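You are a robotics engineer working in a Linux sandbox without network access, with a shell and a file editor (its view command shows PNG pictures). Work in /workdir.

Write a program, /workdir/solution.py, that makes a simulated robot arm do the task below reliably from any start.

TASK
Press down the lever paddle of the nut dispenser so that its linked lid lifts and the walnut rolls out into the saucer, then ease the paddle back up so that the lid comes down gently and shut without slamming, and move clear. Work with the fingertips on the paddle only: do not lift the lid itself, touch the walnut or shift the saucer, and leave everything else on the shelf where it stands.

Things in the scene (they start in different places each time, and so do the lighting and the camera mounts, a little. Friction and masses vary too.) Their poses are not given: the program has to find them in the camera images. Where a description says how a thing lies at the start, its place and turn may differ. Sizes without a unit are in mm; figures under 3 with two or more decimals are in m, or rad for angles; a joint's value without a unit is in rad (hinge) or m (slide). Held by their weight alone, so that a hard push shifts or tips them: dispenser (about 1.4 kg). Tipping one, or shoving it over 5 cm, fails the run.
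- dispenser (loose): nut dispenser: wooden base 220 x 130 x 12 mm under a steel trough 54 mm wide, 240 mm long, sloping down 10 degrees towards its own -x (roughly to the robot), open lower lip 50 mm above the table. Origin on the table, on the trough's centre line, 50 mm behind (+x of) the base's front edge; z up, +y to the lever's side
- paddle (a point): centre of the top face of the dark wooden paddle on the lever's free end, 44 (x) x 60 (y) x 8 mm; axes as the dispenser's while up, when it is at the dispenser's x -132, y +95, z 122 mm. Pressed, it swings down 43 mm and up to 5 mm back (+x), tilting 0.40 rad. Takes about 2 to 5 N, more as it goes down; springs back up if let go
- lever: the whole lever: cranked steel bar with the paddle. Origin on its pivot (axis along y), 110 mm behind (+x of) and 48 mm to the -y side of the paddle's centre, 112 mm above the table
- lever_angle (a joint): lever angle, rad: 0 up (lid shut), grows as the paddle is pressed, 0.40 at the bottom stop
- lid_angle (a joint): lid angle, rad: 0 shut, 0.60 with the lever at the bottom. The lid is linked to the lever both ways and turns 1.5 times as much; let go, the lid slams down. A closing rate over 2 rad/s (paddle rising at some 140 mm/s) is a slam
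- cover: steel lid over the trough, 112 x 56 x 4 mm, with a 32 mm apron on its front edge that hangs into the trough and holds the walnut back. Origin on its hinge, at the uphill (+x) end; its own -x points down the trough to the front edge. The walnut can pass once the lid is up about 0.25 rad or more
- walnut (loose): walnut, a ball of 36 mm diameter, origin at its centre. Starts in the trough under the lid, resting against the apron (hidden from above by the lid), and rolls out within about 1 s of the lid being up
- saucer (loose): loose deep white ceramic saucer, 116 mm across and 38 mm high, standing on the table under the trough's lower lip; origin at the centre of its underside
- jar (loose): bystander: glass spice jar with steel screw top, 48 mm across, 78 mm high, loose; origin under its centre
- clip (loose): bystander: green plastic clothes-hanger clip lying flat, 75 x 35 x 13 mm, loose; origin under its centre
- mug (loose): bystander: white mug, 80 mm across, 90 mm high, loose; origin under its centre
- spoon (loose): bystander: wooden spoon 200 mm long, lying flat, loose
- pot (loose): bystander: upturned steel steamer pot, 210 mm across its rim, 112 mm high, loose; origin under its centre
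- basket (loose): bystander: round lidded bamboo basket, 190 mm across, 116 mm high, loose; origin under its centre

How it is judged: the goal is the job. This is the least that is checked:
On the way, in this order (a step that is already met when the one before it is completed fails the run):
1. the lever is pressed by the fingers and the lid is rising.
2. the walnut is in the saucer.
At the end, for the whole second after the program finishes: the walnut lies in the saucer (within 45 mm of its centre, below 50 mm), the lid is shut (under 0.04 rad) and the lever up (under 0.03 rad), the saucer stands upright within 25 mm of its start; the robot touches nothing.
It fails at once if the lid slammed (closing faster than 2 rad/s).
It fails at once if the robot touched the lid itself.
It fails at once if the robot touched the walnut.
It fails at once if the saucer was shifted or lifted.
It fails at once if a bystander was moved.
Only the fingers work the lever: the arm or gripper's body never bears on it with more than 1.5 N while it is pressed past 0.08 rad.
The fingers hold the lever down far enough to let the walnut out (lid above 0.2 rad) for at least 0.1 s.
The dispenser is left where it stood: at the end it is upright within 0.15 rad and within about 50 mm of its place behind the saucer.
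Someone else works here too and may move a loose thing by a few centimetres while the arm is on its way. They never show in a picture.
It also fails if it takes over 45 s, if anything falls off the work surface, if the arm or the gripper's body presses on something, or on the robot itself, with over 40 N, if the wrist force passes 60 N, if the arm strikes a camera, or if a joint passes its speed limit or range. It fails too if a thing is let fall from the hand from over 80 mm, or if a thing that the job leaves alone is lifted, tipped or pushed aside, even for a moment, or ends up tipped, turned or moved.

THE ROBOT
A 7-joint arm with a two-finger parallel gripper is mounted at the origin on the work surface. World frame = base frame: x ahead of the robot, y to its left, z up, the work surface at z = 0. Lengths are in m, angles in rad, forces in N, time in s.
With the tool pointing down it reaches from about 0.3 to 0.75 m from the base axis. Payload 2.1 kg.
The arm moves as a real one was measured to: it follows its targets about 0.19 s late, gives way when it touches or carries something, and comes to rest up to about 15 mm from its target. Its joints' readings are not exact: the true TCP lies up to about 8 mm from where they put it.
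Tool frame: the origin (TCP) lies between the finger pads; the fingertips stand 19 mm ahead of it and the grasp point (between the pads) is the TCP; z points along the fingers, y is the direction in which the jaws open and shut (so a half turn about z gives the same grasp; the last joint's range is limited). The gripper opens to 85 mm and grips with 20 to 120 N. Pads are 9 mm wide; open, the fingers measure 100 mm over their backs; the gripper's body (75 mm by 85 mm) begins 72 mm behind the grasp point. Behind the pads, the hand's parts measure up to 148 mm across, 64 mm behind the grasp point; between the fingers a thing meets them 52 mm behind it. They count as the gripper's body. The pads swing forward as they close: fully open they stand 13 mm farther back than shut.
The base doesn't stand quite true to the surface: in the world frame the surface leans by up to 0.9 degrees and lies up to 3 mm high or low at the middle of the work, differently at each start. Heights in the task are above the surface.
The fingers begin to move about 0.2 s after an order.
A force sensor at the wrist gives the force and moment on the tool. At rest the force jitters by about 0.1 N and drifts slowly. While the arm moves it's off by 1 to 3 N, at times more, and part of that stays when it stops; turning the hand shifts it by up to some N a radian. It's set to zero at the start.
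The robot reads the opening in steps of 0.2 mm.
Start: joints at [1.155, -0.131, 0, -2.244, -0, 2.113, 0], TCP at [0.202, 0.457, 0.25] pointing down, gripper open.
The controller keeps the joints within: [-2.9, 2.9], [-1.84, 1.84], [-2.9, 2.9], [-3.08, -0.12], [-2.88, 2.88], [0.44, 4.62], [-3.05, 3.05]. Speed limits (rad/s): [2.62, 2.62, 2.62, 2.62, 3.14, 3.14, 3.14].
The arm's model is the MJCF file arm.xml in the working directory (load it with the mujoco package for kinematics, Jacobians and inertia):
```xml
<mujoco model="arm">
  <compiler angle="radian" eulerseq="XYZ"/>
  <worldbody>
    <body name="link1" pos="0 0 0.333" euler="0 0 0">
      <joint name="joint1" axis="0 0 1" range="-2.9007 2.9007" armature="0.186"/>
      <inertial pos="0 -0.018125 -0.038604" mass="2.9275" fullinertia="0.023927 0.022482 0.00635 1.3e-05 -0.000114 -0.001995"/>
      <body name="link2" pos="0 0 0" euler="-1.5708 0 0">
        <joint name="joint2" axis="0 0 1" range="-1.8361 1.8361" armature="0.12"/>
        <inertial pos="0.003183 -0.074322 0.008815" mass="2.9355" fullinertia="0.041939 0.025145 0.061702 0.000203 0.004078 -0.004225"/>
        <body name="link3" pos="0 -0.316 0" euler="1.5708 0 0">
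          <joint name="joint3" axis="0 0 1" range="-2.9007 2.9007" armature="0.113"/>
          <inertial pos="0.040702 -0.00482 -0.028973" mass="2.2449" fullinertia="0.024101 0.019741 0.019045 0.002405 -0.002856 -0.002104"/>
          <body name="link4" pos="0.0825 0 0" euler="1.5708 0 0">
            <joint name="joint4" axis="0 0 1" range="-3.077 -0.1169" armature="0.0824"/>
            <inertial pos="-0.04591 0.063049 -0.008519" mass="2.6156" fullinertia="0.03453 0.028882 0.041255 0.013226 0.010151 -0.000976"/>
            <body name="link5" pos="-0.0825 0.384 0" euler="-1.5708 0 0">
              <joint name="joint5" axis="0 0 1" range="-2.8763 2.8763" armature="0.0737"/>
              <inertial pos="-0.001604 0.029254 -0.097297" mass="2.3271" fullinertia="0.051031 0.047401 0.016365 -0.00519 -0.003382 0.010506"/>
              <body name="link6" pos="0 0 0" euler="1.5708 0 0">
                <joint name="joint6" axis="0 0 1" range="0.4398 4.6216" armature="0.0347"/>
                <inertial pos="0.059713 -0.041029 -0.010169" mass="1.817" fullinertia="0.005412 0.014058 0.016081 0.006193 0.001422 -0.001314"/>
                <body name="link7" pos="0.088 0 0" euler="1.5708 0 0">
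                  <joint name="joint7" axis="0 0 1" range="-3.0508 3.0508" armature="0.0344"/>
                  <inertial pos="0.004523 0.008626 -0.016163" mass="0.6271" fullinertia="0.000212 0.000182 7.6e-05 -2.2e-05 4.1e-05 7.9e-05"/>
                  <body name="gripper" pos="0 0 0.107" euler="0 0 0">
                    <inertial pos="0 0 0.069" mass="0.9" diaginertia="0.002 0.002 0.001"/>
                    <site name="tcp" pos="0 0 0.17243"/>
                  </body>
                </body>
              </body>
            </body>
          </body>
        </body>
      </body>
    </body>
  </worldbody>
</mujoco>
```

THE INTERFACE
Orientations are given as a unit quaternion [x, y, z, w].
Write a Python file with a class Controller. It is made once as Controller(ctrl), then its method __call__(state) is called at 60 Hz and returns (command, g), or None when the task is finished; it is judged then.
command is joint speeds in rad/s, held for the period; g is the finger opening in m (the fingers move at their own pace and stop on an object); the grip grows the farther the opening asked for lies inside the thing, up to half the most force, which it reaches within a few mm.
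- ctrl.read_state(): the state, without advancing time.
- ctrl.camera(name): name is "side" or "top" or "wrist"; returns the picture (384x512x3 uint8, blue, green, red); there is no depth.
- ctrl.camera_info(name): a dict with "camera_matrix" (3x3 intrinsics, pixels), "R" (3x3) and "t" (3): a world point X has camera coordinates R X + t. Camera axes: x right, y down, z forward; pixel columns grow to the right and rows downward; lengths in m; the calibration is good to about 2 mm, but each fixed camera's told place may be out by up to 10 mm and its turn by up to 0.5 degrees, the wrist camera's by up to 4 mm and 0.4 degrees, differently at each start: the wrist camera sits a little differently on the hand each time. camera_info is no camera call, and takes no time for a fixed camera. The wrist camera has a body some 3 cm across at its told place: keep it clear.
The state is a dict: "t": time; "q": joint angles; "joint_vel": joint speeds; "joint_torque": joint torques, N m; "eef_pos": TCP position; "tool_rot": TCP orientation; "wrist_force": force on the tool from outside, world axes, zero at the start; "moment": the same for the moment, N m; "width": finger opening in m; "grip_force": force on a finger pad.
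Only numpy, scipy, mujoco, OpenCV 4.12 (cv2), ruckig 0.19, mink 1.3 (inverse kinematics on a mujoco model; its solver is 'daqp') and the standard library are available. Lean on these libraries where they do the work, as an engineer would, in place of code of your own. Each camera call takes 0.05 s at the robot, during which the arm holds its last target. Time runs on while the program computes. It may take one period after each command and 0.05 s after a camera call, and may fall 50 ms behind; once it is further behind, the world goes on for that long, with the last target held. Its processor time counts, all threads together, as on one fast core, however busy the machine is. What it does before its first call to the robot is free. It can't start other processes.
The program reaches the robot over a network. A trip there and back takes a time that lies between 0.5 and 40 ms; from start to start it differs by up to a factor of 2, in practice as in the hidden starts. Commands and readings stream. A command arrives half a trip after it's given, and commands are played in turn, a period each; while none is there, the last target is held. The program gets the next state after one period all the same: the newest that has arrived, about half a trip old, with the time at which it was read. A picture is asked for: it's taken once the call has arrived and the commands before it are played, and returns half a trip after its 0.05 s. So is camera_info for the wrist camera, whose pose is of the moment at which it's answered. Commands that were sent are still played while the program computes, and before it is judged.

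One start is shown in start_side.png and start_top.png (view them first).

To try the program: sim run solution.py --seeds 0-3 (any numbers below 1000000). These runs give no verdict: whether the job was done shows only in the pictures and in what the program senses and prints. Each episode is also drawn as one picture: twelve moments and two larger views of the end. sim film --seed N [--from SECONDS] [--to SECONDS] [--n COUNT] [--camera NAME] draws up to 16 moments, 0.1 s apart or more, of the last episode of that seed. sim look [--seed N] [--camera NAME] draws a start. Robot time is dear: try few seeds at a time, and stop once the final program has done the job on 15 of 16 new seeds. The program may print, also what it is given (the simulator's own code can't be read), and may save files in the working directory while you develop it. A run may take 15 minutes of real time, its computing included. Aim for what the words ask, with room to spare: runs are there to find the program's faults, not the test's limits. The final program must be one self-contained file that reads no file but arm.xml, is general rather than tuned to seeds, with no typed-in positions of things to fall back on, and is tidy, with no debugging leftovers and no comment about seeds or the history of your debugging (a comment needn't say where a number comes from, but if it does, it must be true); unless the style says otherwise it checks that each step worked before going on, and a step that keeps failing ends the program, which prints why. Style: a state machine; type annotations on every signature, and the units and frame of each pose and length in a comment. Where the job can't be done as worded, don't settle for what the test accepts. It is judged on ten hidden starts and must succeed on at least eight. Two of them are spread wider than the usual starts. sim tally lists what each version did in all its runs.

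View /workdir/start_side.png

View /workdir/start_top.png

```bash
cd /workdir; ls -la; sim --help; sim run --help; sim look --help; sim film --help; nproc; python -V
```

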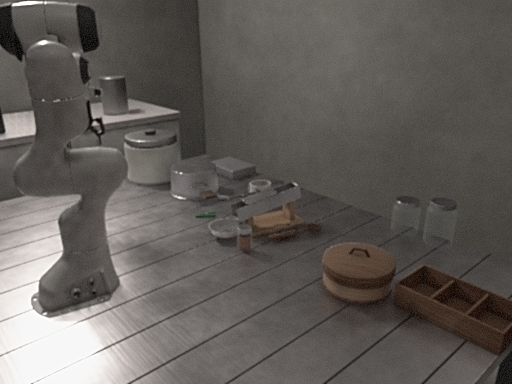

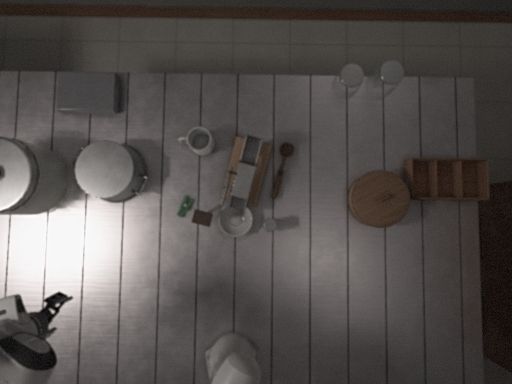

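```text
total 520
drwxr-xr-x  3 agent agent   4096 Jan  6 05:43 .
drwxr-xr-x 23 root  root    4096 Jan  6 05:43 ..
-rw-r--r--  1 agent agent   2520 Jan  1  1970 arm.xml
drwxr-xr-x  2 agent agent   4096 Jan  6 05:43 pics
-rw-r--r--  1 agent agent 274567 Jan  1  1970 start_side.png
-rw-r--r--  1 agent agent 235473 Jan  1  1970 start_top.png
usage: sim [-h] {run,look,film,tally} ...

positional arguments:
  {run,look,film,tally}

options:
  -h, --help            show this help message and exit
usage: sim run [-h] [--seeds SEEDS] [--film] program

positional arguments:
  program

options:
  -h, --help     show this help message and exit
  --seeds SEEDS
  --film
usage: sim look [-h] [--seed SEED] [--camera CAMERA]

options:
  -h, --help       show this help message and exit
  --seed SEED
  --camera CAMERA
usage: sim film [-h] [--seed SEED] [--from START] [--to STOP] [--n N]
                [--camera CAMERA]

options:
  -h, --help       show this help message and exit
  --seed SEED
  --from START
  --to STOP
  --n N
  --camera CAMERA
4
Python 3.13.15
```

```bash
cd /workdir; ls pics; for s in 0 1 2 3 4 5; do sim look --seed $s --camera top; done; sim look --seed 0 --camera wrist; sim look --seed 0 --camera side; sim tally; ls pics
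python -c "
import cv2,numpy as np
a=cv2.imread('start_top.png')[110:260,160:320];b=cv2.imread('start_side.png')[140:290,180:340]
cv2.imwrite('/tmp/z.png',cv2.resize(np.hstack([a,b]),None,fx=5,fy=5,interpolation=cv2.INTER_CUBIC))"
```

View /tmp/z.png

```text
picture: /workdir/pics/look_1.png
picture: /workdir/pics/look_2.png
picture: /workdir/pics/look_3.png
picture: /workdir/pics/look_4.png
picture: /workdir/pics/look_5.png
picture: /workdir/pics/look_6.png
picture: /workdir/pics/look_7.png
picture: /workdir/pics/look_8.png
no runs yet
look_1.png
look_2.png
look_3.png
look_4.png
look_5.png
look_6.png
look_7.png
look_8.png
```

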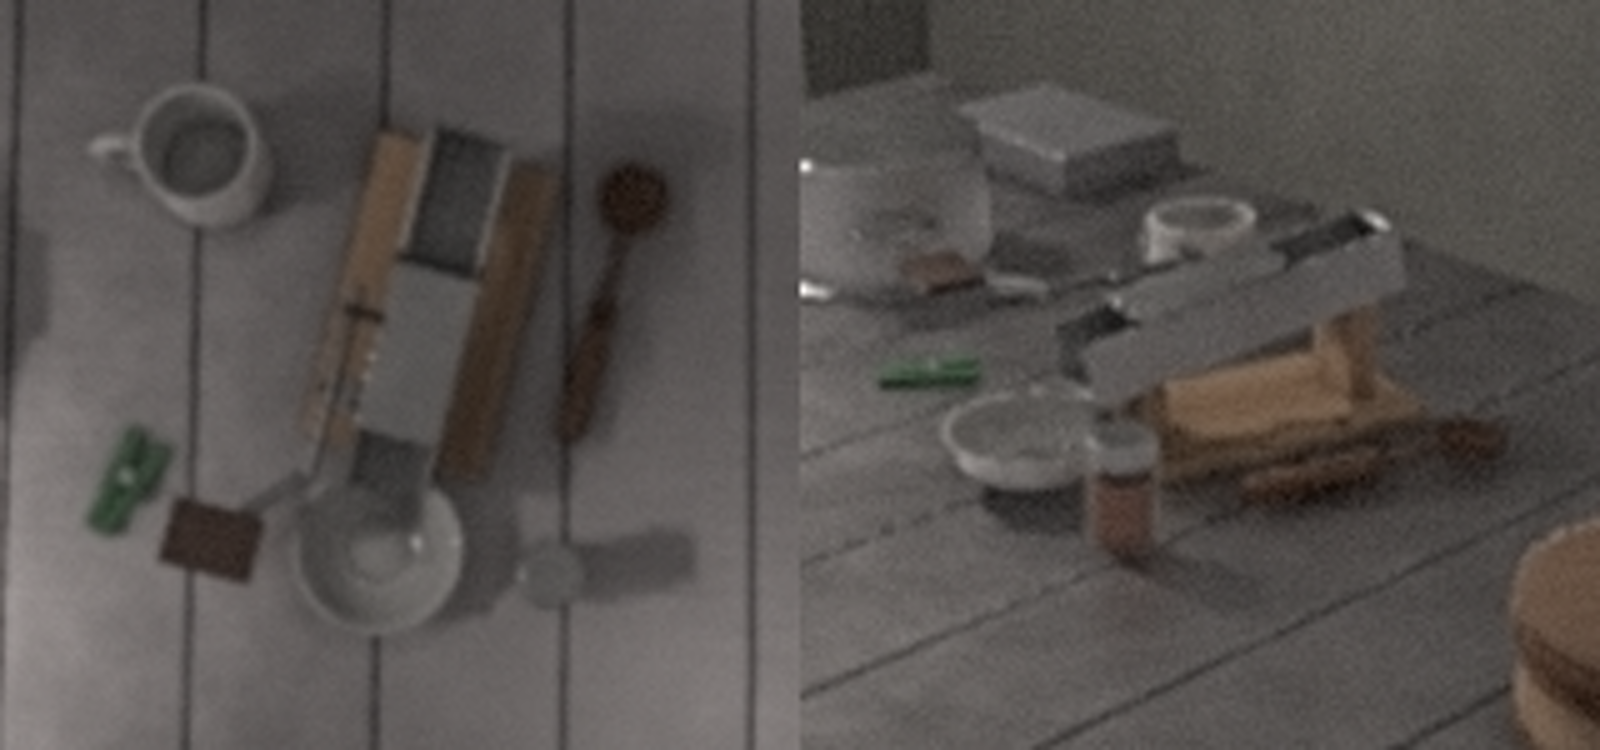

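```bash
cd /workdir; python -c "
import cv2,numpy as np
im=[cv2.imread(f'pics/look_{i}.png') for i in range(1,9)]
print([i.shape for i in im])
cv2.imwrite('/tmp/z.png',np.vstack([np.hstack(im[0:3]),np.hstack(im[3:6]),np.hstack(im[6:8]+[im[7]*0])]))"
```

View /tmp/z.png

```text
[(384, 512, 3), (384, 512, 3), (384, 512, 3), (384, 512, 3), (384, 512, 3), (384, 512, 3), (384, 512, 3), (384, 512, 3)]
```

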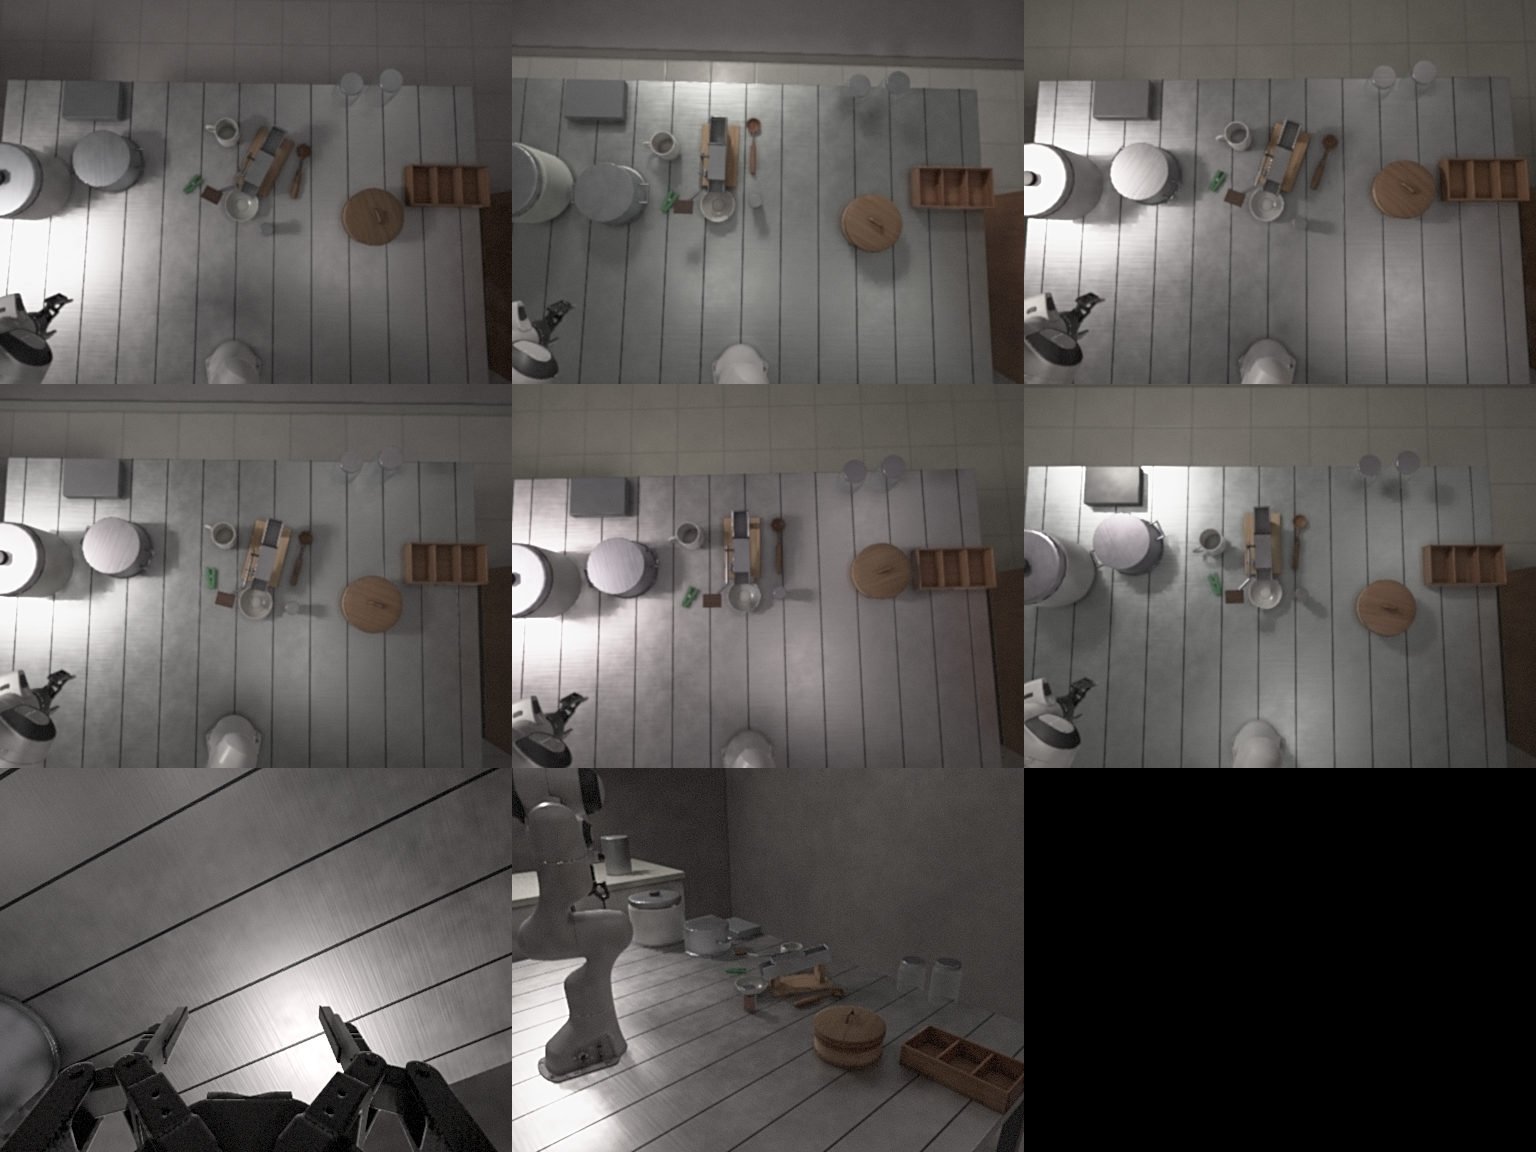

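```bash
cd /workdir; mkdir -p dev; cat > dev/probe.py <<'E'
import numpy as np, cv2, pickle, time
from scipy.spatial.transform import Rotation as Ro
class Controller:
    def __init__(s, ctrl): s.c=ctrl
    def __call__(s, st):
        np.set_printoptions(precision=4,suppress=True)
        d={}
        for n in ('top','side','wrist'):
            i=s.c.camera_info(n); d[n]=(s.c.camera(n),i)
            R=np.array(i['R']);t=np.array(i['t'])
            print(n,i['camera_matrix'],R,-R.T@t)
        print(st)
        Rt=Ro.from_quat(st['tool_rot']).as_matrix()
        print(Rt, 'cam in tool',Rt.T@(-R.T@t-st['eef_pos']), Rt.T@R.T)
        pickle.dump(d,open(f'dev/probe_{time.time_ns()}.pkl','wb'))
        return None
E
sim run dev/probe.py --seeds 0-1; ls dev pics
```

```text
seed 0: ran (1.47 s)
  peaks (forces smoothed over 0.04 s; joint_speed as a share of its limit): {'wrist_N': 0.03, 'joint_speed': 0.0}
  printed:
    top [[355.2578   0.     258.2869]
     [  0.     355.2578 191.2611]
     [  0.       0.       1.    ]] [[ 0.0082 -0.9999 -0.009 ]
     [-0.994  -0.0072 -0.1089]
     [ 0.1088  0.0098 -0.994 ]] [ 0.4405 -0.088   1.251 ]
    side [[440.9173   0.     260.3107]
     [  0.     440.9173 198.2087]
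     [  0.       0.       1.    ]] [[ 0.733  -0.6799 -0.022 ]
     [-0.2814 -0.2736 -0.9197]
     [ 0.6193  0.6803 -0.3919]] [-0.3383 -1.0698  0.6652]
    wrist [[268.014    0.     259.2038]
     [  0.     268.014  187.7614]
     [  0.       0.       1.    ]] [[-0.9145  0.4046  0.    ]
     [ 0.3866  0.8738  0.2951]
     [ 0.1194  0.2699 -0.9555]] [0.1632 0.3824 0.403 ]
    {'t': 0.0, 'q': array([ 1.155 , -0.1312,  0.    , -2.2445, -0.    ,  2.1127,  0.    ]), 'joint_vel': array([-0.0038, -0.0012, -0.0031,  0.0003,  0.0019,  0.0054,  0.0005]), 'joint_torque': array([ -0.1464, -26.5259,  -0.2071,  23.1703,   0.6762,   2.3821,
             0.0573]), 'eef_pos': array([0.2018, 0.4571, 0.25  ]), 'tool_rot': array([ 0.8378,  0.5459, -0.0003,  0.0002]), 'wrist_force': array([0., 0., 0.]), 'moment': array([-0.0035, -0.0023, -0.0053]), 'grip_force': 0.0, 'width': 0.085337}
    [[ 0.4039  0.9148 -0.0003]
     [ 0.9148 -0.4039 -0.0006]
     [-0.0007  0.     -1.    ]] cam in tool [-0.0841 -0.0052 -0.153 ] [[ 0.0008  0.9553  0.2958]
     [-1.      0.0007  0.0002]
     [-0.     -0.2958  0.9553]]
seed 1: ran (1.47 s)
  peaks (forces smoothed over 0.04 s; joint_speed as a share of its limit): {'wrist_N': 0.05, 'joint_speed': 0.0}
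  printed:
    top [[355.2578   0.     258.2869]
     [  0.     355.2578 191.2611]
     [  0.       0.       1.    ]] [[ 0.0147 -0.9996  0.0237]
     [-0.9948 -0.017  -0.1005]
     [ 0.1008 -0.0221 -0.9947]] [ 0.4499 -0.0544  1.2285]
    side [[440.9173   0.     260.3107]
     [  0.     440.9173 198.2087]
     [  0.       0.       1.    ]] [[ 0.7479 -0.6636 -0.0158]
     [-0.2765 -0.2897 -0.9163]
     [ 0.6035  0.6897 -0.4002]] [-0.3136 -1.0666  0.6786]
    wrist [[268.014    0.     259.2038]
     [  0.     268.014  187.7614]
     [  0.       0.       1.    ]] [[-0.9145  0.4046  0.    ]
     [ 0.3866  0.8738  0.2951]
     [ 0.1194  0.2699 -0.9555]] [0.1632 0.3824 0.403 ]
    {'t': 0.0, 'q': array([ 1.155 , -0.1311,  0.    , -2.2445,  0.    ,  2.1127, -0.    ]), 'joint_vel': array([-0.0031, -0.0004,  0.0037,  0.0029,  0.0022,  0.0027,  0.0014]), 'joint_torque': array([ -0.3427, -26.1176,  -0.4129,  23.3363,   0.7238,   2.4302,
             0.0559]), 'eef_pos': array([0.2018, 0.4571, 0.25  ]), 'tool_rot': array([ 0.8378,  0.5459, -0.0003,  0.0002]), 'wrist_force': array([0., 0., 0.]), 'moment': array([ 0.0052, -0.012 ,  0.0035]), 'grip_force': 0.0, 'width': 0.085337}
    [[ 0.4039  0.9148 -0.0003]
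     [ 0.9148 -0.4039 -0.0006]
     [-0.0007 -0.     -1.    ]] cam in tool [-0.0841 -0.0052 -0.153 ] [[ 0.0008  0.9553  0.2958]
     [-1.      0.0008  0.0002]
     [-0.     -0.2958  0.9553]]
2 run
dev:
probe.py
probe_1799214240687455534.pkl
probe_1799214240912428565.pkl

pics:
look_1.png
look_2.png
look_3.png
look_4.png
look_5.png
look_6.png
look_7.png
look_8.png
```

```bash
cd /workdir; mkdir -p dev/top; for s in $(seq 0 39); do p=$(sim look --seed $s --camera top | awk '{print $2}'); mv $p dev/top/$s.png; done
python -c "
import cv2,numpy as np
im=[cv2.imread(f'dev/top/{i}.png')[100:260,150:330] for i in range(40)]
g=np.vstack([np.hstack(im[i*8:i*8+8]) for i in range(5)])
cv2.imwrite('/tmp/z.png',cv2.resize(g,None,fx=1.3,fy=1.3))
def warm(i):
    f=np.log(cv2.GaussianBlur(i.astype(np.float32),(0,0),0.8)+8)
    w=f[...,2]-0.5*(f[...,0]+f[...,1]); return w-np.median(w)
im=[warm(i) for i in im]
g=np.vstack([np.hstack(im[i*8:i*8+8]) for i in range(5)])
cv2.imwrite('/tmp/w.png',cv2.resize(np.clip(g*500+50,0,255).astype(np.uint8),None,fx=1.3,fy=1.3))
"
```

View /tmp/z.png

View /tmp/w.png

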